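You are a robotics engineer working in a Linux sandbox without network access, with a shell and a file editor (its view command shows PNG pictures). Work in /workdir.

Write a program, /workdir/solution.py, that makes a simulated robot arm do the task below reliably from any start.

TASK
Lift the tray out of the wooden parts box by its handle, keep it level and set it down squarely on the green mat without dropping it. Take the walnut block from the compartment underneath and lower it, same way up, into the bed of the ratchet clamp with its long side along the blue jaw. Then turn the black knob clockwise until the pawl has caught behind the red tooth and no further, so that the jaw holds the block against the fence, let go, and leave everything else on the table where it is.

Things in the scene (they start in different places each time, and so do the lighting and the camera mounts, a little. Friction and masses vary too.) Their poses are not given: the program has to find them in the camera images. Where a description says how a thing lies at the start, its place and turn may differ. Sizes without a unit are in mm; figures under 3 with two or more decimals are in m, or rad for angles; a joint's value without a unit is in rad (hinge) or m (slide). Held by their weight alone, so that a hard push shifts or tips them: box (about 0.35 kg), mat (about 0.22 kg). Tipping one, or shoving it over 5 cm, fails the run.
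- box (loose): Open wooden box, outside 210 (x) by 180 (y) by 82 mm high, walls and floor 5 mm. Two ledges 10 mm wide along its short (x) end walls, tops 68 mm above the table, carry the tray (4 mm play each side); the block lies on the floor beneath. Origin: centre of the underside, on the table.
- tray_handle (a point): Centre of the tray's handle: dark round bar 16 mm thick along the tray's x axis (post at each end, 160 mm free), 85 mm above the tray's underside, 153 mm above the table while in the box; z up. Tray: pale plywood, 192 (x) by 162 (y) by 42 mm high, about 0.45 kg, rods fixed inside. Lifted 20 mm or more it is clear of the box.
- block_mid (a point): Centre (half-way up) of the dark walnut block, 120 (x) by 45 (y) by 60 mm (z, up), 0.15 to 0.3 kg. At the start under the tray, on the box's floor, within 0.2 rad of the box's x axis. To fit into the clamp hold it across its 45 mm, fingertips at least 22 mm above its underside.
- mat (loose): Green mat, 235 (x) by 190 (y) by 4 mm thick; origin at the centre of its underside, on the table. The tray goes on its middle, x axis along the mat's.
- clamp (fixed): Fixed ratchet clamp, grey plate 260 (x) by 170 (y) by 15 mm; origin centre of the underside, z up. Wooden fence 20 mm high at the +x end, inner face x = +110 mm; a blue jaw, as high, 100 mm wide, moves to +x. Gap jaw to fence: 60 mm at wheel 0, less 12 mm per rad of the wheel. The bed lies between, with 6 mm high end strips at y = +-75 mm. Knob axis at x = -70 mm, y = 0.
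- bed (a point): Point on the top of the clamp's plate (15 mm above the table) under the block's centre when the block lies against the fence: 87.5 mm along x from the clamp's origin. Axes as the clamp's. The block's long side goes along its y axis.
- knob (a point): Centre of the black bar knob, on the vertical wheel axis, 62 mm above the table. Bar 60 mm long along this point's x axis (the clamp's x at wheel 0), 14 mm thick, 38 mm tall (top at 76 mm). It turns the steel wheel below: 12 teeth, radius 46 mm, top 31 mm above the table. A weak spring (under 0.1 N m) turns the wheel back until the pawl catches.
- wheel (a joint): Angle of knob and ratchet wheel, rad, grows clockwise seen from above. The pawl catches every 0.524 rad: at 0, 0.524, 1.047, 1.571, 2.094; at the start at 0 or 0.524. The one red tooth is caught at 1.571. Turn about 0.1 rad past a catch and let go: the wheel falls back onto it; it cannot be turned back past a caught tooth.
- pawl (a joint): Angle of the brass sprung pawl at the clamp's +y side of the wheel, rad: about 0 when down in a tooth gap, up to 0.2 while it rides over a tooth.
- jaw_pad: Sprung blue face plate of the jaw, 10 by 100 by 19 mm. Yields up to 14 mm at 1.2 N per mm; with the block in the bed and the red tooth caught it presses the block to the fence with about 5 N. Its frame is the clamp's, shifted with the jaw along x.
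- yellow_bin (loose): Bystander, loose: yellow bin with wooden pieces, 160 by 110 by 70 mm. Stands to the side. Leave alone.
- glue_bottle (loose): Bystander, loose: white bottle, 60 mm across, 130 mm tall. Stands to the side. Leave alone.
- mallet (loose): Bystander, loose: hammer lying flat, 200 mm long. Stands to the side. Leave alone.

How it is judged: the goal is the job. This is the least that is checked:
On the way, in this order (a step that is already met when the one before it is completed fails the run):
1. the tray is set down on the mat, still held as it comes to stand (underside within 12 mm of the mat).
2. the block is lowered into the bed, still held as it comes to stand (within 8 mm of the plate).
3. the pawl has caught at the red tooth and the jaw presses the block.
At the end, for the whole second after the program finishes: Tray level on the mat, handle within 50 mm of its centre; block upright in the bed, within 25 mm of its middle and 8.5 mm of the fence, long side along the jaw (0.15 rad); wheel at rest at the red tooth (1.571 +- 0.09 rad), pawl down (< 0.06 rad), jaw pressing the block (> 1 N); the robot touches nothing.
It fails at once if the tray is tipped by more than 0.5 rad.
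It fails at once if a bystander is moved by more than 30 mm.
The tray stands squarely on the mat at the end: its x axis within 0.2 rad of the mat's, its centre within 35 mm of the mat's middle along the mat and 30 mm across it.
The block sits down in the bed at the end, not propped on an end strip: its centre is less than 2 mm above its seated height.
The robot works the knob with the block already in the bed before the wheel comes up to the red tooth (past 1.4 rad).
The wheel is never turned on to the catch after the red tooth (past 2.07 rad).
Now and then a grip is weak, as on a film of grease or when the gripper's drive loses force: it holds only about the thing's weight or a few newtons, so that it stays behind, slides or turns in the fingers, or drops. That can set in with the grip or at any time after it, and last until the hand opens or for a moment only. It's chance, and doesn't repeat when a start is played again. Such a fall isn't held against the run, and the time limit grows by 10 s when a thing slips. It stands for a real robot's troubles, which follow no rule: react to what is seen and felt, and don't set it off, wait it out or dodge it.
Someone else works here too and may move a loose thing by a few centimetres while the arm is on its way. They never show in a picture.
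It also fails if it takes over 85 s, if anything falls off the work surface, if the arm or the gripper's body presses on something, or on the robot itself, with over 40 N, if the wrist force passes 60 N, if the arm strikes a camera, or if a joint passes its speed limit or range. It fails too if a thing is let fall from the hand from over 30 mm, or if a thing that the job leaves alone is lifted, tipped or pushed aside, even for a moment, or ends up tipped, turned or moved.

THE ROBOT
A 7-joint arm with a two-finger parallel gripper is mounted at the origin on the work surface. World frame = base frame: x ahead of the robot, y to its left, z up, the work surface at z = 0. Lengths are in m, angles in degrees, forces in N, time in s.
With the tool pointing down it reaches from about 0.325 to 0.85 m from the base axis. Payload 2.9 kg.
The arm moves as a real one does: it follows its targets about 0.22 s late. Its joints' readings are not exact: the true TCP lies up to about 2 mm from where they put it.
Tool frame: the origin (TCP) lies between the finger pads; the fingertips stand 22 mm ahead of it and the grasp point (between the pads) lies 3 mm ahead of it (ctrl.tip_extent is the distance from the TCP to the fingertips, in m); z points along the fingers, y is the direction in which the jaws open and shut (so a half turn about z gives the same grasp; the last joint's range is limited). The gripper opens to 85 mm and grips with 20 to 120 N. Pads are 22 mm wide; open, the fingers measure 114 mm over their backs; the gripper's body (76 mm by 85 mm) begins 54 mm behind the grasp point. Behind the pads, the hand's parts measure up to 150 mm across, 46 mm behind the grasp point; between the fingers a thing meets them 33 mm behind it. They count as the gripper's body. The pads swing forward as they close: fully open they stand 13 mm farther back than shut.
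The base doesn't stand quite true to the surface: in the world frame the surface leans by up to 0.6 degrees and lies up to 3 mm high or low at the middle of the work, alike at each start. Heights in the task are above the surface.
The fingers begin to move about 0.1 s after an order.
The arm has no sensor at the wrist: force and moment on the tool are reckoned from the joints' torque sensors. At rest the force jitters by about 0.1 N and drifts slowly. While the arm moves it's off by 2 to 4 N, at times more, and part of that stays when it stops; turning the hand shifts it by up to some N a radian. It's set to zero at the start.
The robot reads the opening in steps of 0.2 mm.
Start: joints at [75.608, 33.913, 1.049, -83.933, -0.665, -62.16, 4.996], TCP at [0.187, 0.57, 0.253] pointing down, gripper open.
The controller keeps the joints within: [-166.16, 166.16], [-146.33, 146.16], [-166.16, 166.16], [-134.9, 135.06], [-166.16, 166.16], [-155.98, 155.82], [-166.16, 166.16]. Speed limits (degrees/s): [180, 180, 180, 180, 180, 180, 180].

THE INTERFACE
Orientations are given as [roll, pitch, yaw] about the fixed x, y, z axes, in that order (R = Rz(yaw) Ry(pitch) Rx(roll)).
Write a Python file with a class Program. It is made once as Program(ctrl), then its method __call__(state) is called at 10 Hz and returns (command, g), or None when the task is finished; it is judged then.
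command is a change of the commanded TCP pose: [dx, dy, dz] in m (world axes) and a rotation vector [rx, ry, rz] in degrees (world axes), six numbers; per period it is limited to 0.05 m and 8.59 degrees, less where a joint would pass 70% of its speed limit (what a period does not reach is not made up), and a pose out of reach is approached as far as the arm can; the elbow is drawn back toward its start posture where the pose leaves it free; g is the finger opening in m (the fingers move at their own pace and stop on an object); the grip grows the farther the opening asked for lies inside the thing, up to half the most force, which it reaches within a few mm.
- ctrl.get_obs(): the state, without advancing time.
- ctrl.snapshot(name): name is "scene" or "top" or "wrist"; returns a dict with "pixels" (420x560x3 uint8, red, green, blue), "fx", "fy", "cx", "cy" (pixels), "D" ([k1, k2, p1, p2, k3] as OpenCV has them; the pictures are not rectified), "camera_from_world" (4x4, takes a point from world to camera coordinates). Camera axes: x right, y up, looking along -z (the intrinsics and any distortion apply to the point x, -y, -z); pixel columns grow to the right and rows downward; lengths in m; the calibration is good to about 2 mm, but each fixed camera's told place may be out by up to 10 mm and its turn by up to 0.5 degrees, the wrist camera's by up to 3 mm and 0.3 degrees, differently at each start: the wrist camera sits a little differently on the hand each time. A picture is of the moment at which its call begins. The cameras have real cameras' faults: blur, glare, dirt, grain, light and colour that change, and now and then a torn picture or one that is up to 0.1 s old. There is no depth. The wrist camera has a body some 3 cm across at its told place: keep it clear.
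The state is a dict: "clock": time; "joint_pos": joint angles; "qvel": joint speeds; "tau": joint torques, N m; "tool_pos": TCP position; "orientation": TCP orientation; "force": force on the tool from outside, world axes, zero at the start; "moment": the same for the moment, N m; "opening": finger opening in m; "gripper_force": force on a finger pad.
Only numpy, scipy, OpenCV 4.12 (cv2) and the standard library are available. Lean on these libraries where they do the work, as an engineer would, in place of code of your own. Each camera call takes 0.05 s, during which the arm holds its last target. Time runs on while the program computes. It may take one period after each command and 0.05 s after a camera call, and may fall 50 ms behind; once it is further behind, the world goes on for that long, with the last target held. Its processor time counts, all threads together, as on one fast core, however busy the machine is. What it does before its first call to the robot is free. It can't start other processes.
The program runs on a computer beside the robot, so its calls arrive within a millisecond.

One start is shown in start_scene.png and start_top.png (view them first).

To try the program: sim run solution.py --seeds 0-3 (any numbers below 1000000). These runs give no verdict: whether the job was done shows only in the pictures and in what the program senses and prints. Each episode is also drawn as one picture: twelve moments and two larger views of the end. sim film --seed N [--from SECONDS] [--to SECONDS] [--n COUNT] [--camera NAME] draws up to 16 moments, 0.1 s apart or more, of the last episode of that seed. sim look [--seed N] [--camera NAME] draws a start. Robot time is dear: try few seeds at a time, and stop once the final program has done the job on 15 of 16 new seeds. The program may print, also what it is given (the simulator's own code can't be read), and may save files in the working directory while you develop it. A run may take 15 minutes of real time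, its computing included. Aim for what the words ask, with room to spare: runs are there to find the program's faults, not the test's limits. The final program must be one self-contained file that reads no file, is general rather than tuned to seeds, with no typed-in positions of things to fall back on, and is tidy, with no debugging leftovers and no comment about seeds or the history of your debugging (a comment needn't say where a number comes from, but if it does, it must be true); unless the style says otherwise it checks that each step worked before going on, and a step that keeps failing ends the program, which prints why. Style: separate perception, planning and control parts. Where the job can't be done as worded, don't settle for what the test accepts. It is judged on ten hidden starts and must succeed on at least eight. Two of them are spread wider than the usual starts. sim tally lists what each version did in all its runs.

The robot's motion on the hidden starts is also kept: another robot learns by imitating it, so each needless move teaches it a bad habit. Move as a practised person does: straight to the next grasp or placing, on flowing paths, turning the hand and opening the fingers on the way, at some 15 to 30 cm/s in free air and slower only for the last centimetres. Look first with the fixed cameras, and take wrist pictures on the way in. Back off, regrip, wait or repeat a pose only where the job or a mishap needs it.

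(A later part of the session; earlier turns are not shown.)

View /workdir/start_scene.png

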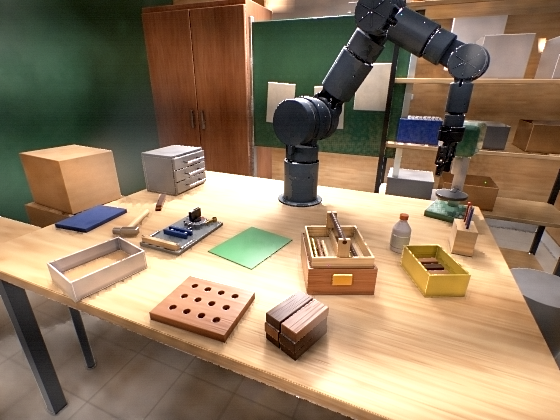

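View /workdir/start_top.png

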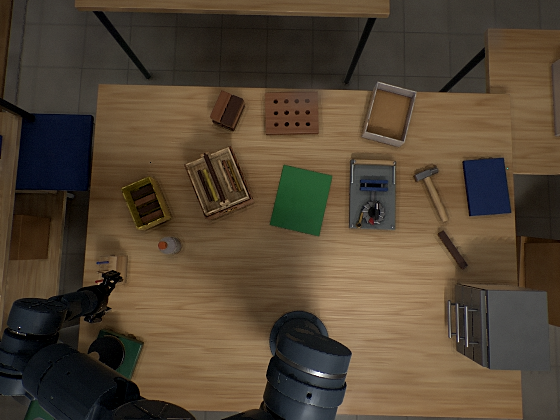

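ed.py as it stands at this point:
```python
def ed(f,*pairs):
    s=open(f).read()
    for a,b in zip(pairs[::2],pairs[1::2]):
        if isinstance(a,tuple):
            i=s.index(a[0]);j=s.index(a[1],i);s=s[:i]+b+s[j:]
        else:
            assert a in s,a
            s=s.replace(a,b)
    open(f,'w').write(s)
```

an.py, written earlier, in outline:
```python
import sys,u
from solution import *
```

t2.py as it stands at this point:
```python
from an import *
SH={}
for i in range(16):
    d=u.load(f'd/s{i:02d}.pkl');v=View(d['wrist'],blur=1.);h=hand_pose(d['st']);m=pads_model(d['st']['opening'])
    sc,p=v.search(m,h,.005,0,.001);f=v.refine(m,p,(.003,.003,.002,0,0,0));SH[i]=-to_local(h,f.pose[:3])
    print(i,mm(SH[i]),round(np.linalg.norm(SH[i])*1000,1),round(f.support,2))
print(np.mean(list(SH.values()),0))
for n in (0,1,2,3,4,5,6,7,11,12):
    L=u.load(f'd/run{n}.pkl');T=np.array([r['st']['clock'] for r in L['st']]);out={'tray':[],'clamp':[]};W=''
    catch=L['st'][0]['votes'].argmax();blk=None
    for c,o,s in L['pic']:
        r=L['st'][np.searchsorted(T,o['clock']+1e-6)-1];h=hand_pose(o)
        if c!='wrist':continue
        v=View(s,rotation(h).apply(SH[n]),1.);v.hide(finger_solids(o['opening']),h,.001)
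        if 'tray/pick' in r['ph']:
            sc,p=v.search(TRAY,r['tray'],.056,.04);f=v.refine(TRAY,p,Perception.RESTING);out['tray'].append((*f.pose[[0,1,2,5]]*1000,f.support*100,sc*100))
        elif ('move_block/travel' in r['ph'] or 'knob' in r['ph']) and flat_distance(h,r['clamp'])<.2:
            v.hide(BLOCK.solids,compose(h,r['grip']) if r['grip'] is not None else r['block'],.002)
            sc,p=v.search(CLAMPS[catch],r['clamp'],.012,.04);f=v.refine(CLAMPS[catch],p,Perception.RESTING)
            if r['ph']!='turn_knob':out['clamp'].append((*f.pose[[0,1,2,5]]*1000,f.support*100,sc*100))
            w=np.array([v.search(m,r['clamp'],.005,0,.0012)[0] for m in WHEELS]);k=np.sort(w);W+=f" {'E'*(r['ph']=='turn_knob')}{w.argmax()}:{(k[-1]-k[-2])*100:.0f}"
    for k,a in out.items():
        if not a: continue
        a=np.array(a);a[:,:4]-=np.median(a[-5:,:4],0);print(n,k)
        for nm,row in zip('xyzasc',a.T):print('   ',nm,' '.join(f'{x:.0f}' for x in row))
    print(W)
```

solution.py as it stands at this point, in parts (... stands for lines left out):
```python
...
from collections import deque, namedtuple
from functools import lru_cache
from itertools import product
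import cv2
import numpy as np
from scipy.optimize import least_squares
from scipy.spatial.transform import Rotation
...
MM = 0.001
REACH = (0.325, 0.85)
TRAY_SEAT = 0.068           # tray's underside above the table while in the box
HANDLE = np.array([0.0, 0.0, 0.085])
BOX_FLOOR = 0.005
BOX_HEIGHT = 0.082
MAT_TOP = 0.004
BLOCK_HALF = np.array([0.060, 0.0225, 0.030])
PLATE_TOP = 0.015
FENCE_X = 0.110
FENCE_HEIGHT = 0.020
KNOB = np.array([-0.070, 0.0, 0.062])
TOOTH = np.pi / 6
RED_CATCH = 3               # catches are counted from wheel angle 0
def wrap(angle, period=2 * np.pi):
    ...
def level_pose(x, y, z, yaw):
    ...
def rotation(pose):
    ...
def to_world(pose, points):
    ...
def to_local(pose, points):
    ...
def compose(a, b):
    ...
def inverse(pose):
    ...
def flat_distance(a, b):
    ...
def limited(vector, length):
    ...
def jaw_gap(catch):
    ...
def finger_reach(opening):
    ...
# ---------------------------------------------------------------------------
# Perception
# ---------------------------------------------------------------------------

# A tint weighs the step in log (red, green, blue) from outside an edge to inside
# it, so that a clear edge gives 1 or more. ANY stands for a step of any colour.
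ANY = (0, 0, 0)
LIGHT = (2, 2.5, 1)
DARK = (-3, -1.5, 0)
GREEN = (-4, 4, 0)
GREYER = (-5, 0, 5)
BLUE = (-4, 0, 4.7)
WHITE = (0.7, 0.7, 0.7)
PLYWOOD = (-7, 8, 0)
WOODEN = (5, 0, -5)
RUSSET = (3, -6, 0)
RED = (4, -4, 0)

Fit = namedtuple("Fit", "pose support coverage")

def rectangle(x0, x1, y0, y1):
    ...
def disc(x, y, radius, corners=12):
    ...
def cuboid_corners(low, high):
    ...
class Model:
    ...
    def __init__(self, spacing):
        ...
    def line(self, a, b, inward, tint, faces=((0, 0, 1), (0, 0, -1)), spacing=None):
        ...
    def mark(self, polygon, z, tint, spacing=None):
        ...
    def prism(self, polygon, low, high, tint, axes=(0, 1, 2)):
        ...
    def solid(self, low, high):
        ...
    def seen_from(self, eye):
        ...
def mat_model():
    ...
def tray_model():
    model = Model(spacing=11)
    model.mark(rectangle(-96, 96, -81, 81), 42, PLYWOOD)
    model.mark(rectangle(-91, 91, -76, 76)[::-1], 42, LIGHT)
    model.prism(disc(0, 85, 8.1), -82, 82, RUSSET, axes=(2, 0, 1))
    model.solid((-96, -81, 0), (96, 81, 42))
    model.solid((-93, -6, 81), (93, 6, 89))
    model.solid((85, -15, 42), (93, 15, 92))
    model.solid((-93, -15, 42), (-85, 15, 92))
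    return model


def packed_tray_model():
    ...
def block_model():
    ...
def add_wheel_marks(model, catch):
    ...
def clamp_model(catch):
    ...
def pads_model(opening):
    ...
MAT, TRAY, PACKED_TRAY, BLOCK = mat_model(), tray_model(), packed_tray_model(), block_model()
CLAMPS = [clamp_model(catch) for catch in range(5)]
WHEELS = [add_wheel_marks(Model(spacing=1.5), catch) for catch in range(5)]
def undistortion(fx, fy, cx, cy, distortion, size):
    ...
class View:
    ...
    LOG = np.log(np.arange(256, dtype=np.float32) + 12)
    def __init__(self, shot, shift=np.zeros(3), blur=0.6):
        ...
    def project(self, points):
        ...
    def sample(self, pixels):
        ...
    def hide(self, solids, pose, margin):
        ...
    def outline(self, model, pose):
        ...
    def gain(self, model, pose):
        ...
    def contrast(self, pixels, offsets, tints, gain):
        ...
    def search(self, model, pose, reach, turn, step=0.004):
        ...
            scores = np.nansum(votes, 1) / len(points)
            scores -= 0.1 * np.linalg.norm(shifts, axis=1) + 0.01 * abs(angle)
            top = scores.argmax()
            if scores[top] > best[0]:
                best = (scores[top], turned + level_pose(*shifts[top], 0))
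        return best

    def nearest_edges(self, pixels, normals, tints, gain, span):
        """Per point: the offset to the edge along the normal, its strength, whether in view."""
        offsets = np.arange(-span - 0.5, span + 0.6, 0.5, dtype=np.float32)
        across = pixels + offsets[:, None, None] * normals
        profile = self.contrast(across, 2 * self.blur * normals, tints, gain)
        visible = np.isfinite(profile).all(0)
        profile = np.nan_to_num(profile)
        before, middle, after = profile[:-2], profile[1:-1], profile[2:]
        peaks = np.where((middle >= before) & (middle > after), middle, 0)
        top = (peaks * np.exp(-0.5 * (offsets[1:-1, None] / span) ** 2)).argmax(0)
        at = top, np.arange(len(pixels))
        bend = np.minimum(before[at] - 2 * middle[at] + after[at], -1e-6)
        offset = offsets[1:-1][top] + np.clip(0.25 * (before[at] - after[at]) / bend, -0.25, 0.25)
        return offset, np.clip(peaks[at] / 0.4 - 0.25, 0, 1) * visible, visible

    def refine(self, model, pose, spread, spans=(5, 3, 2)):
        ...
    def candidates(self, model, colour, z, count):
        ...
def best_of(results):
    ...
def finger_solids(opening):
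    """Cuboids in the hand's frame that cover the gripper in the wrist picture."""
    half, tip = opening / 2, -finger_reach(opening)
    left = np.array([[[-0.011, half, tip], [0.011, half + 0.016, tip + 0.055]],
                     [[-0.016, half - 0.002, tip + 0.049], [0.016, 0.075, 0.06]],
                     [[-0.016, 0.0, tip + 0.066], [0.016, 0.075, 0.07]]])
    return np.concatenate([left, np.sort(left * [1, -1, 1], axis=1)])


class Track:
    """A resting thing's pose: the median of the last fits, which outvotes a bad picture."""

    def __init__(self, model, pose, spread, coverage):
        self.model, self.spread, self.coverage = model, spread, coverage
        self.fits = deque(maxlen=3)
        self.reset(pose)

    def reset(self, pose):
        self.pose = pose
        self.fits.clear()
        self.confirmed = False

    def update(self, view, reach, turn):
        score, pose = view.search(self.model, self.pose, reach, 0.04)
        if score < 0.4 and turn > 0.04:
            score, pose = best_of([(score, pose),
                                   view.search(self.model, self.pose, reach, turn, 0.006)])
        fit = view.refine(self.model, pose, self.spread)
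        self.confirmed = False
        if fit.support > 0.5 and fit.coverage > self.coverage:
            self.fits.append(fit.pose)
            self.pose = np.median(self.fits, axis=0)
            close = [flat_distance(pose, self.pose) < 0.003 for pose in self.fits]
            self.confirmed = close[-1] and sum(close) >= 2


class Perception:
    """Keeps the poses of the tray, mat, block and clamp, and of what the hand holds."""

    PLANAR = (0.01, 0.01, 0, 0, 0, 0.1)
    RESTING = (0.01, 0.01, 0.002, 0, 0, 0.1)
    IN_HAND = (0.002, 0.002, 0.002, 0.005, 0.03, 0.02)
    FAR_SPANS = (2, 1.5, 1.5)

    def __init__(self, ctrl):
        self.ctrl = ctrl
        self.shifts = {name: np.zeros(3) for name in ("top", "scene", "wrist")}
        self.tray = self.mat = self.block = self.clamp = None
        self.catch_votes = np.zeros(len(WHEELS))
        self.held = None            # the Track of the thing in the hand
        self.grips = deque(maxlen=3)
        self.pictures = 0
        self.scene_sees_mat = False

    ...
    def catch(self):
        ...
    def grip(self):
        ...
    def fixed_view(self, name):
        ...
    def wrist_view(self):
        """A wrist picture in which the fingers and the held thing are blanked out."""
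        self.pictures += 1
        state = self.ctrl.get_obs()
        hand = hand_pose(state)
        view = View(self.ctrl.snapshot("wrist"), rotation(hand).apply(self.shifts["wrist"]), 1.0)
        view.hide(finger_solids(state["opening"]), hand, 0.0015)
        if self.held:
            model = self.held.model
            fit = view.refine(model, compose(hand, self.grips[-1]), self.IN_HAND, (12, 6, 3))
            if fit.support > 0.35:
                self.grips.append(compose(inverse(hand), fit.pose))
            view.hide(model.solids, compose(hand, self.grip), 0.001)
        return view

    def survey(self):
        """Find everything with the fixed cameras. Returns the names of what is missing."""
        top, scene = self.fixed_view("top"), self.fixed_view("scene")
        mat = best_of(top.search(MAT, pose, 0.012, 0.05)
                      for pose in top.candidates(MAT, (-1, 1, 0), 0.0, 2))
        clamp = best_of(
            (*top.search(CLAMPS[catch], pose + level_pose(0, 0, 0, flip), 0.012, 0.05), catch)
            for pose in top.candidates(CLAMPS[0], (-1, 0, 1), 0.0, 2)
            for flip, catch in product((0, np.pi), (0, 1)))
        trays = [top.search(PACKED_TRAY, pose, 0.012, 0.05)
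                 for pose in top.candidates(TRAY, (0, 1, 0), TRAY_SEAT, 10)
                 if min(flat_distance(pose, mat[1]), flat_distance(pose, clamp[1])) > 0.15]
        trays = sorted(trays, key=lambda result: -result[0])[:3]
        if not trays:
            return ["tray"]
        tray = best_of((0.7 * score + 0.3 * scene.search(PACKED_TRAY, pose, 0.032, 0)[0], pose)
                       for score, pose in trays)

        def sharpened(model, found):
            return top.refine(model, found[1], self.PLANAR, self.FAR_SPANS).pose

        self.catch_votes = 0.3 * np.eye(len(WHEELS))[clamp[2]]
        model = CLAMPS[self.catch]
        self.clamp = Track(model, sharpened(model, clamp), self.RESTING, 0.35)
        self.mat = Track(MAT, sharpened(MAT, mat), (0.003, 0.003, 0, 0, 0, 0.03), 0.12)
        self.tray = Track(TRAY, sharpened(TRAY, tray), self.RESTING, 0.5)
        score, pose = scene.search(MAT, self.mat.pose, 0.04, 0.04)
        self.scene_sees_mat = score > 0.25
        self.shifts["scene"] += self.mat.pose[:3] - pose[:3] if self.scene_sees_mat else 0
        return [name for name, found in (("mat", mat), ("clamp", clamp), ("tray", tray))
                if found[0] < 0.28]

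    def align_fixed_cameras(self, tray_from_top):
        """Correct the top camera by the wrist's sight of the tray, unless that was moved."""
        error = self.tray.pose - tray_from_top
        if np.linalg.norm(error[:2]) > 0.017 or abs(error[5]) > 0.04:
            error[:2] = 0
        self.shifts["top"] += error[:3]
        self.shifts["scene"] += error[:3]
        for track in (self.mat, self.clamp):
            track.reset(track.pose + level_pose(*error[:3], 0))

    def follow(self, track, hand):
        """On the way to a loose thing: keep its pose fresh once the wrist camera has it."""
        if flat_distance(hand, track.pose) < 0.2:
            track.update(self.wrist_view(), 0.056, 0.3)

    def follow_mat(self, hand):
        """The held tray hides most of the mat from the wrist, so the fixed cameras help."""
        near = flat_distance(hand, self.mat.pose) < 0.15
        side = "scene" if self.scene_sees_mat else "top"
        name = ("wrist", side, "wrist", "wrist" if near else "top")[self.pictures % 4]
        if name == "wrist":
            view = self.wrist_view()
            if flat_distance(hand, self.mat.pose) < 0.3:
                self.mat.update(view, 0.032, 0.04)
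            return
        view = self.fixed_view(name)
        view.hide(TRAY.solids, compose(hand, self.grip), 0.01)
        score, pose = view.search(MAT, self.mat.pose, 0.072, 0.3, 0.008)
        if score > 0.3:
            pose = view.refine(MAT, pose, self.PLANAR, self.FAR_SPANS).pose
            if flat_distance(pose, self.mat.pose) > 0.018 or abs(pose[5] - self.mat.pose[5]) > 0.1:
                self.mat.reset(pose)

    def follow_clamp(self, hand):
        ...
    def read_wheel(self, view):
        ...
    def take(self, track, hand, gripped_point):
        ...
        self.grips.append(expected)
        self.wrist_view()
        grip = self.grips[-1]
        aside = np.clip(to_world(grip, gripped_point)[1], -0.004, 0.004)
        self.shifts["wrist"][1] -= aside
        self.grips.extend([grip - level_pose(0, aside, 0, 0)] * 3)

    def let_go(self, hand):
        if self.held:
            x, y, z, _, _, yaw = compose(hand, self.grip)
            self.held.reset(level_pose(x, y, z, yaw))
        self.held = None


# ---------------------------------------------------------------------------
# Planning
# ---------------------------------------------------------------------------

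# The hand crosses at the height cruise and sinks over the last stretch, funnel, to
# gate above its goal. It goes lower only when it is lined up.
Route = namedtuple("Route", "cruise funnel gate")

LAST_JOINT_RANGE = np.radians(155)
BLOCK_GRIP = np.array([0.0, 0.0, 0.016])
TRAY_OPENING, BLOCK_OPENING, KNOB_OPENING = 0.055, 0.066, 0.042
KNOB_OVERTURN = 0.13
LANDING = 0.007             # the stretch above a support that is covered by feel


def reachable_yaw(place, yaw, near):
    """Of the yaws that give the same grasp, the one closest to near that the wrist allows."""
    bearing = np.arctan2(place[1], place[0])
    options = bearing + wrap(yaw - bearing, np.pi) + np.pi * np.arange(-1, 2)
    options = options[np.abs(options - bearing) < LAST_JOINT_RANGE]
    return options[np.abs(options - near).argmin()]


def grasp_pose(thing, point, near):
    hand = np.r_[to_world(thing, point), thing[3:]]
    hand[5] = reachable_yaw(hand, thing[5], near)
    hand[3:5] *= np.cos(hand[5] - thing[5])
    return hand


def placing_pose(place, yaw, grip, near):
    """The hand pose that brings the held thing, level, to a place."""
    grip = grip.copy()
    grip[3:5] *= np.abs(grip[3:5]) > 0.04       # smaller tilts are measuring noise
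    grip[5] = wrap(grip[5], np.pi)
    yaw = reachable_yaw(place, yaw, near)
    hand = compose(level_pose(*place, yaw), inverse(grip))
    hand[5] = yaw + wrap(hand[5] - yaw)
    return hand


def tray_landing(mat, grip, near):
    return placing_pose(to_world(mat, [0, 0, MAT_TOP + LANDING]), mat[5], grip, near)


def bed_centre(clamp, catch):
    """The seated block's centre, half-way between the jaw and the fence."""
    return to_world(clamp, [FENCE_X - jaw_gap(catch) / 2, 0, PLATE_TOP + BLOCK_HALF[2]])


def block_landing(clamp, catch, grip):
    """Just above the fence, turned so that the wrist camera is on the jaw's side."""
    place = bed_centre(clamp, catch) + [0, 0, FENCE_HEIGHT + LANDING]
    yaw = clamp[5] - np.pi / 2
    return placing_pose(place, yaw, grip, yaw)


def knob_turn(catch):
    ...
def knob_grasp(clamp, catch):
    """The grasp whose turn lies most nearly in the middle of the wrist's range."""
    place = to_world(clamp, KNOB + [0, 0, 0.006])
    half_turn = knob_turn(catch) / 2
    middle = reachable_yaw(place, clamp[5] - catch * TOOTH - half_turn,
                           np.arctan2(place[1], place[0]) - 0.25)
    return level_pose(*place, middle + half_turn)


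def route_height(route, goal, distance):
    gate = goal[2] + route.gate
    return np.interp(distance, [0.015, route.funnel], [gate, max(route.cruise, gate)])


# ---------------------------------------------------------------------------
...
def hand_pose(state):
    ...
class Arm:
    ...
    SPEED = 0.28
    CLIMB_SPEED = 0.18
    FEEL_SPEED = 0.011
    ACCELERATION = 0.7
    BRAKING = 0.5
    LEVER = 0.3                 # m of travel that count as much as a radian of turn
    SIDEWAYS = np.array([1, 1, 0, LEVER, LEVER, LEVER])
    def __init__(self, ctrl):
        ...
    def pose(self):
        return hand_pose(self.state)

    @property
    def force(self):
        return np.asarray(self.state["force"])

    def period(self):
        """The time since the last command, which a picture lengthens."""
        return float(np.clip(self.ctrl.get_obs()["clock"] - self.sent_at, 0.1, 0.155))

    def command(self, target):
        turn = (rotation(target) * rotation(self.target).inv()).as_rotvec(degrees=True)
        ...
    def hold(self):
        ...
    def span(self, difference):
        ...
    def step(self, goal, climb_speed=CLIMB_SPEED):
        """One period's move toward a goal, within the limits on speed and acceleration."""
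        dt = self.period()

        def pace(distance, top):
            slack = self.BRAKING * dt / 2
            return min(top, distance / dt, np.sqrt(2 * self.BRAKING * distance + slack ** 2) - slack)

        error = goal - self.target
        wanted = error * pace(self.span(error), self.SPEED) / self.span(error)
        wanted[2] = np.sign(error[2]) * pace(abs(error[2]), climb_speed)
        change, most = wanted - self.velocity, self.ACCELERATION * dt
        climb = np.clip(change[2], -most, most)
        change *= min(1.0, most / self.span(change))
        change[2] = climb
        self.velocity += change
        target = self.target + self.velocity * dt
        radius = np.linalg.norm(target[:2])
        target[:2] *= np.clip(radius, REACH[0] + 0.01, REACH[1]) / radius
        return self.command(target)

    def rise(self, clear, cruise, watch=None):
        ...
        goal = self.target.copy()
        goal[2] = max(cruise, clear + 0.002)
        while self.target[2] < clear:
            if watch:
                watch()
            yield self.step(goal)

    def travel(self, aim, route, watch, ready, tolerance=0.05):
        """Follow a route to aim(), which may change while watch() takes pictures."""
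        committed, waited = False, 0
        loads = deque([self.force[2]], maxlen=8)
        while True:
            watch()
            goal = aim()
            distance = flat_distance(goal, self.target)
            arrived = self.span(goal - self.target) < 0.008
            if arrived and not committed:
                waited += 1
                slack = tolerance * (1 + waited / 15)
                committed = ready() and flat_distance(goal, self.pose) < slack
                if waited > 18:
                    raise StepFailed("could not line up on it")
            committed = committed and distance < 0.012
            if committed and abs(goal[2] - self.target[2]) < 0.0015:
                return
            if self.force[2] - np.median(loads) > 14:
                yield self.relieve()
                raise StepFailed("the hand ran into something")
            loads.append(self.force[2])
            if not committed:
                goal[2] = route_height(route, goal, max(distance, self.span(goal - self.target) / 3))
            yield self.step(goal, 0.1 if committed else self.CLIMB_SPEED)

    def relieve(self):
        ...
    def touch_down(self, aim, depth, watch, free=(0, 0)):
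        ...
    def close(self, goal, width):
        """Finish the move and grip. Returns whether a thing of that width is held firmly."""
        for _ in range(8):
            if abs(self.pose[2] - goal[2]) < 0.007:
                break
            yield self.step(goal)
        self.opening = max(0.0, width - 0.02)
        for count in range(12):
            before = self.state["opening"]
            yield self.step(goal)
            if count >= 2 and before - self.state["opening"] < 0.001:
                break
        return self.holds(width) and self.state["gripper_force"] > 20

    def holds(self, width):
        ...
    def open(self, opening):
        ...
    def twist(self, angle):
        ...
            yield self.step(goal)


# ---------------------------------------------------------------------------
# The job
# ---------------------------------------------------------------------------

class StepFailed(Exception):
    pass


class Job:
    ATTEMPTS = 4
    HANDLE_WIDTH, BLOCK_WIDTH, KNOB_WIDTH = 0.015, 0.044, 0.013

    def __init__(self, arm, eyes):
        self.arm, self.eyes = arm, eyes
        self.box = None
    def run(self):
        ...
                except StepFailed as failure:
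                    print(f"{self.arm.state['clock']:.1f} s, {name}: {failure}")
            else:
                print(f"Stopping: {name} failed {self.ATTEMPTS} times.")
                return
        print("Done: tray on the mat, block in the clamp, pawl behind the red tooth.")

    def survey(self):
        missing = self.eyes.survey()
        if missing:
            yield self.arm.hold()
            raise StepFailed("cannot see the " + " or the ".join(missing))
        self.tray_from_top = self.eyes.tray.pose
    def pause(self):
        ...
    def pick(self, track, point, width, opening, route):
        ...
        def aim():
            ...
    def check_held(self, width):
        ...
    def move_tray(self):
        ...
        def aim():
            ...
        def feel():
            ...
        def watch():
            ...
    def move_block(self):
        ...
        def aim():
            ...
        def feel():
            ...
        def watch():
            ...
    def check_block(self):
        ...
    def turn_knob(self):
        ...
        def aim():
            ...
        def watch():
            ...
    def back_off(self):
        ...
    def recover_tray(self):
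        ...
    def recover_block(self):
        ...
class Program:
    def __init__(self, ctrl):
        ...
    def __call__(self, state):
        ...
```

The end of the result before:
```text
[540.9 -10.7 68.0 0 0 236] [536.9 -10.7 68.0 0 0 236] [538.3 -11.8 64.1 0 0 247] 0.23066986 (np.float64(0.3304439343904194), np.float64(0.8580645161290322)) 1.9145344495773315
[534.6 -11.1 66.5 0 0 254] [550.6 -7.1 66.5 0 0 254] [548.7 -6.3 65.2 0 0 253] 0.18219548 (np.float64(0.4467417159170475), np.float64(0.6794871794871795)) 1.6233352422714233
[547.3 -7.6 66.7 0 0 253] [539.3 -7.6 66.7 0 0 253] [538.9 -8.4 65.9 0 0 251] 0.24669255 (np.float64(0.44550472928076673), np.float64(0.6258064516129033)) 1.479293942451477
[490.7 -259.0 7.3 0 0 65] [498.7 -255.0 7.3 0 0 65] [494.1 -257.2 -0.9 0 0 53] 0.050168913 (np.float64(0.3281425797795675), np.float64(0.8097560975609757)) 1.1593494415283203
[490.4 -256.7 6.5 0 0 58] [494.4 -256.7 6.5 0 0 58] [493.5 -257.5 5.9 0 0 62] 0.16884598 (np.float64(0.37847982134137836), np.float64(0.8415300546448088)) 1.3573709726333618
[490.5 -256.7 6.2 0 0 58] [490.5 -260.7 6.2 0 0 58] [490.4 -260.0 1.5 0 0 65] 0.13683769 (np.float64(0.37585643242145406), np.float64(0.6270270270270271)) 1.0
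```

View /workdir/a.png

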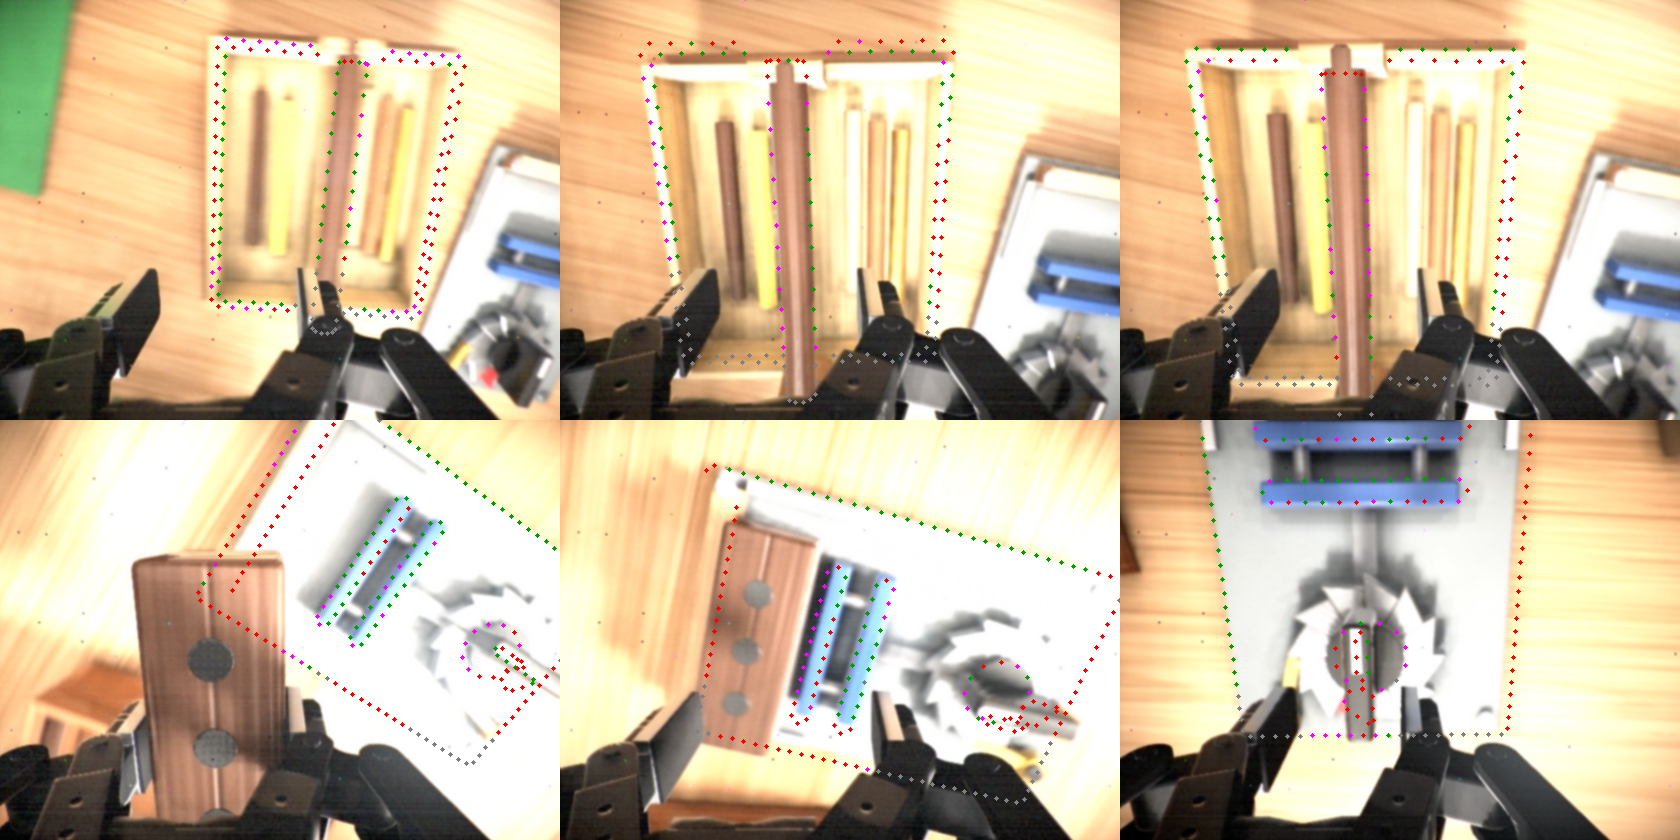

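```bash
cd /workdir; python3 - <<'E'
from ed import ed
ed('p1.py',"-82, 82, RUSSET","-85, 85, RUSSET","PLYWOOD = (-7, 8, 0)","PLYWOOD = (-8, 9, 0.5)","LIGHT = (2, 2.5, 1)","LIGHT = (1.5, 2, 2)",
"    model.solid((-96, -81, 0)","""    for end, side in product((1, -1), repeat=2):
        model.line((93 * end, 0, 93), (93 * end, 3 * side, 93), (-end, 0, 0), RUSSET, spacing=1.5)
    model.solid((-96, -81, 0)""",
"    def nearest_edges",'''    def at_height(self, pose, z):
        """The pose moved along the line of sight to another height."""
        scale = (z - self.eye[2]) / (pose[2] - self.eye[2])
        return np.r_[self.eye + scale * (pose[:3] - self.eye), pose[3:]]

    def nearest_edges''')
ed('p2.py',('class Track','class Perception'),'''class Track:
    """A resting thing's pose: the median of the last fits, which outvotes a bad picture."""

    def __init__(self, model, pose, spread, support, coverage):
        self.model, self.spread = model, spread
        self.support, self.coverage = support, coverage
        self.fits = deque(maxlen=3)
        self.reset(pose)

    def reset(self, pose, votes=0):
        self.pose = pose
        self.heights = pose[2] + np.linspace(-0.008, 0.008, 5)
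        self.fits.clear()
        self.fits.extend([pose] * votes)
        self.confirmed = False

    def accepts(self, fit):
        return fit.support > self.support and fit.coverage > self.coverage

    def update(self, view, reach, turn=0):
        score, pose = view.search(self.model, self.pose, reach, 0.04)
        if turn and not self.confirmed:
            score, pose = best_of([(score, pose),
                                   view.search(self.model, self.pose, reach, turn, 0.005)])
        starts = [pose]
        if self.spread[2]:
            starts = [best_of(view.search(self.model, view.at_height(pose, z), 0.004, 0, 0.002)
                              for z in self.heights)[1], self.pose]
        fit = max((view.refine(self.model, start, self.spread) for start in starts),
                  key=lambda fit: fit.support)
        self.confirmed = False
        if self.accepts(fit):
            self.fits.append(fit.pose)
            self.pose = np.median(self.fits, axis=0)
            close = [flat_distance(pose, self.pose) < 0.003 for pose in self.fits]
            self.confirmed = close[-1] and sum(close) >= 2


''',
"    IN_HAND = (0.002, 0.002, 0.002, 0.005, 0.03, 0.02)\n","    ASKEW = (0.01, 0.01, 0.01, 0.1, 0.1, 0.1)\n    IN_HAND = (0.002, 0.002, 0.002, 0.005, 0.03, 0.005)\n",
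"        self.pictures = 0\n","        self.slid = False           # whether it has moved in the fingers\n        self.pictures = 0\n",
"        self.scene_sees_mat = False\n","        self.mat_sightings = {}     # where each fixed camera last saw the mat\n",
('        if self.held:\n            model','    def survey'),'''        if self.held:
            self.follow_grip(view, hand)
            view.hide(self.held.model.solids, compose(hand, self.grip), 0.0015)
        return view

    def follow_grip(self, view, hand):
        """Keep the grip as it was unless the thing has clearly slid or turned."""
        model, grip = self.held.model, self.grip

        def fitted(start):
            fit = view.refine(model, start, self.IN_HAND, (10, 5, 3))
            return fit.support, compose(inverse(hand), fit.pose)

        def changed(other):
            return np.linalg.norm((other - grip)[:3]) > 0.005 or abs(other[4] - grip[4]) > 0.09

        support, seen = fitted(compose(hand, grip))
        if support < 0.55 or changed(seen):
            slides = (compose(np.array([0, 0, -drop, 0, pitch, 0]), grip)
                      for drop, pitch in product(np.arange(-0.012, 0.025, 0.006), (-0.2, 0, 0.2)))
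            start = best_of(view.search(model, compose(hand, slide), 0.004, 0, 0.002)
                            for slide in slides)[1]
            support, seen = best_of([(support + 0.08, seen), fitted(start)])
        self.grips.append(seen if support > 0.5 and changed(seen) else grip)
        self.slid |= changed(self.grip)

    def align_wrist_camera(self):
        """The open fingers show how far the wrist camera sits from its told place."""
        state = self.ctrl.get_obs()
        hand, pads = hand_pose(state), pads_model(state["opening"])
        view = View(self.ctrl.snapshot("wrist"), blur=1.0)
        fit = view.refine(pads, view.search(pads, hand, 0.005, 0, 0.001)[1],
                          (0.003, 0.003, 0.001, 0, 0, 0))
        if fit.support > 0.6:
            self.shifts["wrist"] = limited(-to_local(hand, fit.pose[:3]), 0.004)
        return fit.support > 0.6

''',
"self.RESTING, 0.35)","self.RESTING, 0.4, 0.35)","0.03), 0.12)","0.03), 0.6, 0.12)",
"Track(TRAY, sharpened(TRAY, tray), self.RESTING, 0.5)","Track(PACKED_TRAY, sharpened(TRAY, tray), self.RESTING, 0.3, 0.5)",
('        score, pose = scene.search(MAT','        return [name'),'''        self.mat_sightings = {"top": self.mat.pose}
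        score, pose = scene.search(MAT, self.mat.pose, 0.04, 0.04)
        if score > 0.25:
            self.shifts["scene"] += self.mat.pose[:3] - pose[:3]
            self.mat_sightings["scene"] = self.mat.pose
''',
('        self.shifts["top"] +=','    def follow_mat'),'''        shift = level_pose(*error[:2], np.clip(error[2], -0.005, 0.005), 0)
        for name in self.mat_sightings:
            self.shifts[name] += shift[:3]
            self.mat_sightings[name] = self.mat.pose + shift
        self.mat.reset(self.mat.pose + shift, votes=2)
        self.clamp.reset(self.clamp.pose + shift)

    def expect_block(self, box):
        middle = box + level_pose(0, 0, BOX_FLOOR + BLOCK_HALF[2], 0)
        self.block = Track(BLOCK, middle, self.RESTING, 0.48, 0.5)

    def follow(self, track, hand):
        """On the way to a loose thing: keep its pose fresh once the wrist camera has it."""
        if flat_distance(hand, track.pose) < 0.19:
            track.update(self.wrist_view(), 0.056, 0.25)

''','if self.scene_sees_mat else','if "scene" in self.mat_sightings else',"view, 0.032, 0.04)","view, 0.032)",
('            if flat_distance(pose, self.mat.pose) > 0.018','    def let_go'),'''            before, self.mat_sightings[name] = self.mat_sightings[name], pose
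            if (flat_distance(pose, before) > 0.01 or flat_distance(pose, self.mat.pose) > 0.02
                    or abs(pose[5] - self.mat.pose[5]) > 0.08):
                self.mat.reset(pose, votes=2)

    def follow_clamp(self, hand):
        view = self.wrist_view()
        if not self.held:
            view.hide(BLOCK.solids, self.block.pose, 0.002)
        if flat_distance(hand, self.clamp.pose) < 0.2:
            self.clamp.update(view, 0.012 if self.clamp.confirmed else 0.028)
            if self.clamp.fits:
                self.read_wheel(view)

    def read_wheel(self, view):
        """Vote on the catch by the knob's white stripe and the red tooth."""
        scores = np.array([view.search(wheel, self.clamp.pose, 0.007, 0, 0.0012)[0]
                           for wheel in WHEELS])
        second, first = np.sort(scores)[-2:]
        if first - second > 0.15:
            self.catch_votes *= 0.7
            self.catch_votes[scores.argmax()] += first - second
            self.clamp.model = CLAMPS[self.catch]

    def find_again(self, track, heights):
        """Search the wrist picture for a fallen thing, which may lie askew."""
        view, model = self.wrist_view(), track.model
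        places = [view.search(model, pose, 0.008, 0.08) for z in heights
                  for pose in view.candidates(model, (-0.5, 1, 0.5), z, 4)]
        fits = []
        for _, pose in sorted(places, key=lambda place: -place[0])[:4]:
            for roll, pitch in ((0, 0), (0.3, 0), (-0.3, 0), (0, 0.25), (0, -0.25)):
                start = view.search(model, pose + [0, 0, 0, roll, pitch, 0], 0.028, 0.08)[1]
                fits.append(view.refine(model, start, self.ASKEW, (12, 8, 5, 3, 2)))
        fits = [fit for fit in fits if track.accepts(fit) and np.abs(fit.pose[3:5]).max() < 0.6]
        if fits:
            track.reset(max(fits, key=lambda fit: fit.support).pose)
            track.spread = self.ASKEW
        return bool(fits)

    def take(self, track, hand, gripped_point):
        """Start following a gripped thing, which the fingers have centred and squared."""
        grip = compose(inverse(hand), track.pose)
        grip[5] -= wrap(grip[5], np.pi)
        grip[1] -= to_world(grip, gripped_point)[1]
        self.held, self.slid = track, False
        self.grips.extend([grip] * 3)

''')
ed('p3.py',"    hand[3:5] *= np.cos(hand[5] - thing[5])","    hand[3:5] *= np.cos(hand[5] - thing[5]) * (np.abs(hand[3:5]) > TILT_NOISE)",
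"> 0.04       # smaller tilts are measuring noise","> TILT_NOISE","KNOB_OVERTURN = 0.13\n","KNOB_OVERTURN = 0.13\nTILT_NOISE = 0.06\n",
("def tray_landing","def bed_centre"),'''def tray_landing(mat, grip, near, margin):
    return placing_pose(to_world(mat, [0, 0, MAT_TOP + margin]), mat[5], grip, near)


''',"def block_landing(clamp, catch, grip):","def block_landing(clamp, catch, grip, margin, aside):",
"+ [0, 0, FENCE_HEIGHT + LANDING]","+ rotation(clamp).apply([aside, 0, FENCE_HEIGHT + margin])",
'''self.holds(width) and self.state["gripper_force"] > 20
''','''self.holds(width) and self.firm
''',"    def period(self)",'''    @property
    def firm(self):
        return self.state["gripper_force"] > 42

    def period(self)''',
"    def travel(",'''    def move(self, goal):
        while max(self.span(goal - self.target), abs(goal[2] - self.target[2])) > 0.001:
            yield self.step(goal)

    def wait(self, periods, watch=None):
        for _ in range(periods):
            yield self.hold()
            if watch:
                watch()

    def travel(''',
'''        radius = np.linalg.norm(target[:2])
        target[:2] *= np.clip(radius, REACH[0] + 0.01, REACH[1]) / radius
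        return self.command(target)''','''        return self.command(within_reach(target))''',
"    def move(self, goal):\n","    def move(self, goal):\n        goal = within_reach(goal)\n",
"def route_height",'''def within_reach(hand):
    radius = np.linalg.norm(hand[:2])
    return np.r_[hand[:2] * np.clip(radius, REACH[0] + 0.01, REACH[1]) / radius, hand[2:]]


def route_height''',
("class Job","class Program"),'''# How a thing is gripped: where, the opening before and on it, and the way there.
Grasp = namedtuple("Grasp", "point opening width route")
TRAY_GRASP = Grasp(HANDLE, 0.055, 0.015, Route(0.255, 0.12, 0.045))
BLOCK_GRASP = Grasp(np.array([0.0, 0.0, 0.016]), 0.066, 0.044, Route(0.18, 0.12, 0.065))
KNOB_GRASP = Grasp(KNOB + [0, 0, 0.006], 0.042, 0.013, Route(0.125, 0.06, 0.04))
@@
class Job:
    ATTEMPTS = 4
    LOOKOUT = 0.29              # the hand's height when it looks for a fallen thing

    def __init__(self, arm, eyes):
        self.arm, self.eyes = arm, eyes
        self.tray_from_top = self.box = None
        self.grip_faltered = False

    def run(self):
        steps = (("finding the things", self.survey, lambda: self.arm.wait(1)),
                 ("moving the tray", self.move_tray, self.recover_tray),
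                 ("moving the block", self.move_block, self.recover_block),
                 ("turning the knob", self.turn_knob, self.leave_knob))
        for name, step, recover in steps:
            for attempt in range(self.ATTEMPTS):
                try:
                    if attempt:
                        yield from recover()
                    yield from step()
                    break
                except StepFailed as failure:
                    print(f"{self.arm.state['clock']:.1f} s, {name}: {failure}")
            else:
                print(f"Stopping: {name} failed {self.ATTEMPTS} times.")
                return
        print("Done: tray on the mat, block in the clamp, pawl behind the red tooth.")

    def survey(self):
        for _ in range(3):
            if self.eyes.align_wrist_camera():
                break
            yield self.arm.hold()
        missing = self.eyes.survey()
        if missing:
            raise StepFailed("cannot see the " + " or the ".join(missing))
        self.tray_from_top = self.eyes.tray.pose

    def pick(self, track, grasp):
        arm, eyes = self.arm, self.eyes
        bearing = np.arctan2(track.pose[1], track.pose[0])
        fallen = track.spread is eyes.ASKEW
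        near = reachable_yaw(track.pose, track.pose[5], arm.target[5] if fallen else bearing / 2)

        def aim():
            return grasp_pose(track.pose, grasp.point, near)

        def watch():
            if arm.pose[2] > aim()[2] + 0.025:
                eyes.follow(track, arm.pose)

        arm.opening = grasp.opening
        yield from arm.travel(aim, grasp.route, watch, lambda: track.confirmed)
        if not (yield from arm.close(aim(), grasp.width)):
            raise StepFailed("no firm grip on it")
        eyes.take(track, arm.pose, grasp.point)
        self.grip_faltered = False

    def feel_grip(self, grasp):
        if not self.arm.holds(grasp.width):
            self.eyes.let_go(self.arm.pose)
            raise StepFailed("it slipped out of the fingers")
        self.grip_faltered |= not self.arm.firm

    def margin(self):
        """How far above a support to start feeling for it: more if the grip is in doubt."""
        return LANDING * (2.5 if self.grip_faltered or self.eyes.slid else 1)

    def lift(self, clear, cruise, look):
        """Lift straight up. If the grip gives on the way, put the thing back."""
        arm, eyes = self.arm, self.eyes
        start = arm.target.copy()
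        for command in arm.rise(max(clear, start[2] + 0.02), cruise, look):
            yield command
            if not arm.firm:
                break
        else:
            return
        height = np.clip(arm.pose[2] - start[2], 0, 0.025)
        yield from arm.move(start + level_pose(0, 0, height, 0))
        yield from arm.wait(2)
        yield from arm.touch_down(start.copy, height, lambda: None)
        eyes.held = None
        raise StepFailed("the grip gave way while lifting")

    def move_tray(self):
        arm, eyes = self.arm, self.eyes
        if not eyes.held:
            yield from self.pick(eyes.tray, TRAY_GRASP)
        if self.box is None:
            self.box = eyes.tray.pose - level_pose(0, 0, TRAY_SEAT, 0)
            eyes.align_fixed_cameras(self.tray_from_top)
            eyes.expect_block(self.box)
            eyes.tray.model = TRAY
        near = arm.target[5]

        def aim():
            return tray_landing(eyes.mat.pose, eyes.grip, near, self.margin())

        def feel():
            self.feel_grip(TRAY_GRASP)

        def watch():
            feel()
            eyes.follow_mat(arm.pose)

        clear = self.box[2] + BOX_HEIGHT + HANDLE[2] + 0.018
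        route = Route(clear + 0.018, 0.04, 0.03)
        yield from self.lift(clear, route.cruise, lambda: eyes.follow_mat(arm.pose))
        yield from arm.travel(aim, route, watch, lambda: True)
        touched = yield from arm.touch_down(aim, self.margin() + 0.014, feel)
        if not (yield from self.stands(touched, eyes.mat.pose[2] + MAT_TOP)):
            raise StepFailed("it did not come to stand on the mat")
        yield from self.release(TRAY_GRASP, BLOCK_GRASP.route.cruise)
        offset = compose(inverse(eyes.mat.pose), eyes.tray.pose)
        if np.abs(offset[:2]).max() > 0.02 or abs(wrap(offset[5], np.pi)) > 0.12:
            raise StepFailed("it does not stand squarely on the mat")

    def stands(self, touched, height):
        """Whether the held thing has come to stand at the height it should."""
        if not touched:     # in a weak grip it slides up the fingers instead of pushing back
            yield from self.arm.wait(2, self.eyes.wrist_view)
        return abs(compose(self.arm.pose, self.eyes.grip)[2] - height) < 0.011

    def release(self, grasp, cruise):
        """Let go, and look at the thing while the hand rises clear of it."""
        arm, eyes, track = self.arm, self.eyes, self.eyes.held
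        eyes.let_go(arm.pose)
        yield from arm.open(grasp.opening)
        yield from arm.rise(arm.target[2] + 0.038, cruise,
                            lambda: track.update(eyes.wrist_view(), 0.008))

    def move_block(self):
        arm, eyes = self.arm, self.eyes
        if not eyes.held:
            yield from self.pick(eyes.block, BLOCK_GRASP)

        def aim():
            return block_landing(eyes.clamp.pose, eyes.catch, eyes.grip, self.margin(), aside)

        def feel():
            self.feel_grip(BLOCK_GRASP)

        def watch():
            feel()
            eyes.follow_clamp(arm.pose)

        clear = self.box[2] + BOX_HEIGHT + BLOCK_GRASP.point[2] + BLOCK_HALF[2] + 0.005
        route = Route(clear + 0.04, 0.06, 0.0)
        yield from self.lift(clear, route.cruise, None)
        for aside in (0, -0.0025, 0.0025):
            yield from arm.travel(aim, route, watch, lambda: eyes.clamp.confirmed, 0.003)
            margin = self.margin()
            touched = yield from arm.touch_down(aim, margin + FENCE_HEIGHT + 0.01, feel,
                                                (margin + 0.003, FENCE_HEIGHT + 0.001))
            if (yield from self.stands(touched, bed_centre(eyes.clamp.pose, eyes.catch)[2])):
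                break
            print(f"{arm.state['clock']:.1f} s, the block missed the bed")
        else:
            raise StepFailed("it does not go down into the bed")
        yield from self.release(BLOCK_GRASP, KNOB_GRASP.route.cruise)
        offset = to_local(eyes.clamp.pose, eyes.block.pose[:3]) - bed_centre(np.zeros(6), eyes.catch)
        if (np.abs(offset) > (0.009, 0.014, 0.012)).any():
            raise StepFailed("it does not sit in the bed")

    def turn_knob(self):
        arm, eyes = self.arm, self.eyes

        def aim():
            return knob_grasp(eyes.clamp.pose, eyes.catch)

        def watch():
            if flat_distance(arm.pose, eyes.block.pose) > 0.04:
                arm.opening = KNOB_GRASP.opening
            if arm.pose[2] > aim()[2] + 0.025:
                eyes.follow_clamp(arm.pose)

        if eyes.catch < RED_CATCH:
            yield from arm.travel(aim, KNOB_GRASP.route, watch, lambda: eyes.clamp.confirmed)
            if not (yield from arm.close(aim(), KNOB_GRASP.width)):
                raise StepFailed("no firm grip on it")
            yield from arm.twist(-knob_turn(eyes.catch))
            yield from self.leave_knob()
        if eyes.catch != RED_CATCH:
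            raise StepFailed(f"the pawl is seen at catch {eyes.catch}, not at the red tooth")

    def leave_knob(self):
        """Let go of the knob, rise, and read where the wheel has come to rest."""
        arm, eyes = self.arm, self.eyes
        yield from arm.open(KNOB_GRASP.opening)
        height = KNOB_GRASP.route.cruise + 0.02
        yield from arm.rise(height - 0.002, height)
        eyes.catch_votes *= 0.01
        yield from arm.wait(3, lambda: eyes.read_wheel(eyes.wrist_view()))

    def recover_tray(self):
        yield from self.recover(self.eyes.tray, TRAY_GRASP, (0.0, 0.04, 0.075))

    def recover_block(self):
        yield from self.recover(self.eyes.block, BLOCK_GRASP, (0.032, 0.05, 0.075))

    def recover(self, track, grasp, heights):
        """After a mishap with a thing that is no longer held: get clear and find it again."""
        arm, eyes = self.arm, self.eyes
        if eyes.held:
            return
        above = level_pose(*track.pose[:2], self.LOOKOUT, arm.target[5])
        if arm.holds(grasp.width):      # it stands between the fingers
            yield from arm.open(grasp.opening)
            height = arm.target[2] + grasp.route.gate
            yield from arm.rise(height - 0.002, height)
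            track.reset(track.pose)
            yield from arm.wait(2, lambda: eyes.follow(track, arm.pose))
            if track.confirmed:
                return
        elif arm.state["opening"] > grasp.width:
            yield from arm.open(grasp.opening)
        yield from arm.rise(min(arm.target[2] + 0.04, self.LOOKOUT), self.LOOKOUT)
        arm.opening = grasp.opening
        yield from arm.move(above)
        yield from arm.wait(3)
        if not eyes.find_again(track, heights):
            raise StepFailed("cannot find it standing the right way up")


''')
s=open('p3.py').read()
a=s.index('# How a thing is gripped');b=s.index('@@\n');g=s[a:b];s=s[:a]+s[b+3:]
s=s.replace("LAST_JOINT_RANGE = np",g+"\nLAST_JOINT_RANGE = np").replace("BLOCK_GRIP = np.array([0.0, 0.0, 0.016])\nTRAY_OPENING, BLOCK_OPENING, KNOB_OPENING = 0.055, 0.066, 0.042\n","").replace("to_world(clamp, KNOB + [0, 0, 0.006])","to_world(clamp, KNOB_GRASP.point)")
s=s.replace("class StepFailed(Exception):\n    pass\n\n\n","")
open('p3.py','w').write(s)
ed('p1.py',"def wrap(",'class StepFailed(Exception):\n    """A step did not work; the message says why."""\n\n\ndef wrap(')
ed('p2.py',"            self.held.reset(level_pose(x, y, z, yaw))\n","            self.held.reset(level_pose(x, y, z, yaw))\n            self.held.spread = self.RESTING\n")
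E
cat p1.py p2.py p3.py > solution.py
cat > t2.py <<'E'
from an import *
import time
for n in (0,1,2,3,4,5,6,7,11,12):
    d=u.load(f'd/s{n:02d}.pkl')
    class C:
        o,s=d['st'],d['wrist']
        get_obs=staticmethod(lambda:C.o);snapshot=staticmethod(lambda k:C.s if k=='wrist' else d[k])
    e=Perception(C);e.align_wrist_camera();assert not e.survey()
    L=u.load(f'd/run{n}.pkl');T=np.array([r['st']['clock'] for r in L['st']]);out={'tray':[],'clamp':[],'block':[]};W='';cp=[]
    for c,o,s in L['pic']:
        r=L['st'][np.searchsorted(T,o['clock']+1e-6)-1];h=hand_pose(o);C.o,C.s=o,s;ph=r['ph'];k=None;t=time.process_time()
        if c!='wrist':continue
        if 'back_off' in ph:break
        if r['grip'] is None and e.held: W+=f' slid={e.slid} {mm(e.grip)}';e.let_go(h)
        if 'tray/pick' in ph: e.follow(e.tray,h);k='tray'
        elif 'block/pick' in ph: e.follow(e.block,h);k='block'
        elif r['grip'] is not None:
            if not e.held:
                if 'tray' in ph: e.expect_block(e.tray.pose-level_pose(0,0,TRAY_SEAT,0));e.tray.model=TRAY;e.take(e.tray,h,HANDLE)
                else:e.take(e.block,h,BLOCK_GRASP.point)
            if 'tray' in ph:e.wrist_view()
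            else:e.follow_clamp(h);k='clamp'
        elif 'knob/' in ph:e.follow_clamp(h);k='clamp'
        cp.append(time.process_time()-t)
        tr=k and getattr(e,k)
        if tr and tr.fits:out[k].append((*tr.fits[-1][[0,1,2,5]]*1000,tr.confirmed))
    print(n,W,e.catch_votes.round(1),np.percentile(cp,[50,90,100]).round(3))
    for k,a in out.items():
        if not a: continue
        a=np.array(a);z=np.median(a[-5:,2]);a[:,:4]-=np.median(a[-5:,:4],0)
        print('   ',k,round(z,1),' '.join(f"{np.linalg.norm(x[:3]):.0f}{'' if x[4] else '?'}" for x in a))
E
OMP_NUM_THREADS=1 python3 t2.py
```

```text
0  slid=False [-9.4 0.2 -86.3 2 -2 0] slid=False [-0.2 0.0 -18.3 2 3 -0] [1.4 0.  0.  0.  0. ] [0.026 0.042 0.087]
    tray 64.7 3? 2 8? 3 2 2 0 0 0 0 0 0 0
    clamp -6.8 6? 5 5 6 5 5 5 4 4 4 4 4 5 4 4 4 4 3 3 3 3 3 3 2 2 3 2 2 0 3 0 0
    block 29.9 3? 3 3 1 1 2 1 1 1 0 0
1  slid=False [0.7 0.4 -83.5 4 -5 -0] slid=False [-1.2 0.0 -18.6 2 3 0] [1.6 0.  0.  0.  0. ] [0.02  0.035 0.075]
    tray 64.8 5? 4 2 2 1 1 0 0 0 0
    clamp -2.9 2? 2 3 2 2 2 2 3 2 2 2 2 1 1 1 1 0 0 0 0
    block 33.5 4? 1 1 7 1 0 0 0 3
2  slid=False [1.4 0.5 -82.4 6 -3 0] slid=False [0.2 0.0 -17.3 2 2 0] [0.  0.9 0.  0.  0. ] [0.031 0.039 0.086]
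    tray 67.5 4? 2 1 1 1 0 0 0 0 0 0 0 0 0 0
    clamp -3.9 5? 2 1 1 0 0 1 1 1?
    block 33.1 10? 4 3 1 0 3 0 1
3  slid=False [-1.0 -0.1 -85.1 -1 -3 -0] slid=False [-2.7 0.0 -19.0 2 3 0] [0.  0.3 0.  0.  0. ] [0.031 0.036 0.067]
    tray 65.5 17? 15? 5? 1 1 0 0 0 0
    block 28.3 28? 28? 2? 2 1 1 1 0 1 1
4  slid=False [-1.1 0.6 -79.5 7 -3 0] slid=False [-2.7 0.0 -15.5 2 1 0] [0.  1.5 0.  0.  0. ] [0.02  0.038 0.072]
    tray 66.4 4? 3 2 3 1 0 0 0 0 0
    clamp -5.0 2? 2 2 2 2 3 2 2 2 3 3 3 3 2 1 1 0 0 0
    block 31.3 2? 1 1 1 1 1 0 0 0
5  slid=False [-2.9 0.3 -83.2 3 -3 0] slid=False [-2.7 0.0 -17.7 2 -0 -0] [0.  1.4 0.  0.  0. ] [0.024 0.039 0.079]
    tray 67.2 2? 2? 4 1 2 2 0 0 0 0 0 0
    clamp -3.9 6? 6 4? 3 2 2 2 2 2 2 1 1 1 1 2 1 1 1 1 2 1 0 0 3 0
    block 32.5 11? 27? 18 2? 0 2 0 0 1 1 1
6  slid=False [0.1 0.2 -83.8 2 -6 -0] slid=False [-2.5 0.0 -20.6 2 2 0] [1.8 0.  0.  0.  0. ] [0.021 0.038 0.076]
    tray 63.4 5? 2 3 0 0 0 0 0 0
    clamp -4.3 2? 2 3 2 2 2 2 2 1 1 1 1 1 1 1 0 0 1 0
    block 30.1 5? 5 2 1 1 0 1 2 1 1
7  slid=False [-0.5 0.3 -83.5 3 -5 -0] slid=False [-2.4 0.0 -18.1 2 1 -0] [1.7 0.  0.  0.  0. ] [0.021 0.037 0.078]
    tray 63.9 4? 3 2 3 1 0 0 0 0
    clamp -2.9 1? 1 2 1 1 1 1 1 2 2 1 1 1 2 1 1 1 0 0 0 0
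    block 29.7 12? 6 4 2 2 1 0 0 1 1
11  slid=False [1.8 0.4 -80.6 5 -3 0] slid=False [0.3 0.0 -15.1 1 2 0] [0.  1.6 0.  0.  0. ] [0.023 0.037 0.081]
    tray 65.5 13? 3? 2? 4 2 0 0 0 0 0 0
    clamp -4.2 4? 4 3 2 2 2 2 2 2 2 2 1 1 3 3 2 3 2 2 2 1 0 0 0
    block 31.7 40? 2? 4 3 3 1 1 1 1 0 0 1 0
12  slid=False [-1.2 0.1 -85.7 2 -5 -0] slid=True [-1.3 0.5 -11.1 -1 50 -6] [0.  1.5 0.  0.  0. ] [0.021 0.034 0.071]
    tray 63.8 3? 3 2 2 1 0 0 0 0 0 0
    clamp -3.5 3? 3 2 2 2 2 4 2 2 2 1 1 1 1 0 0 0 0 0
    block 27.3 4? 4 3 2 4 1 2 0 0 1 1
```

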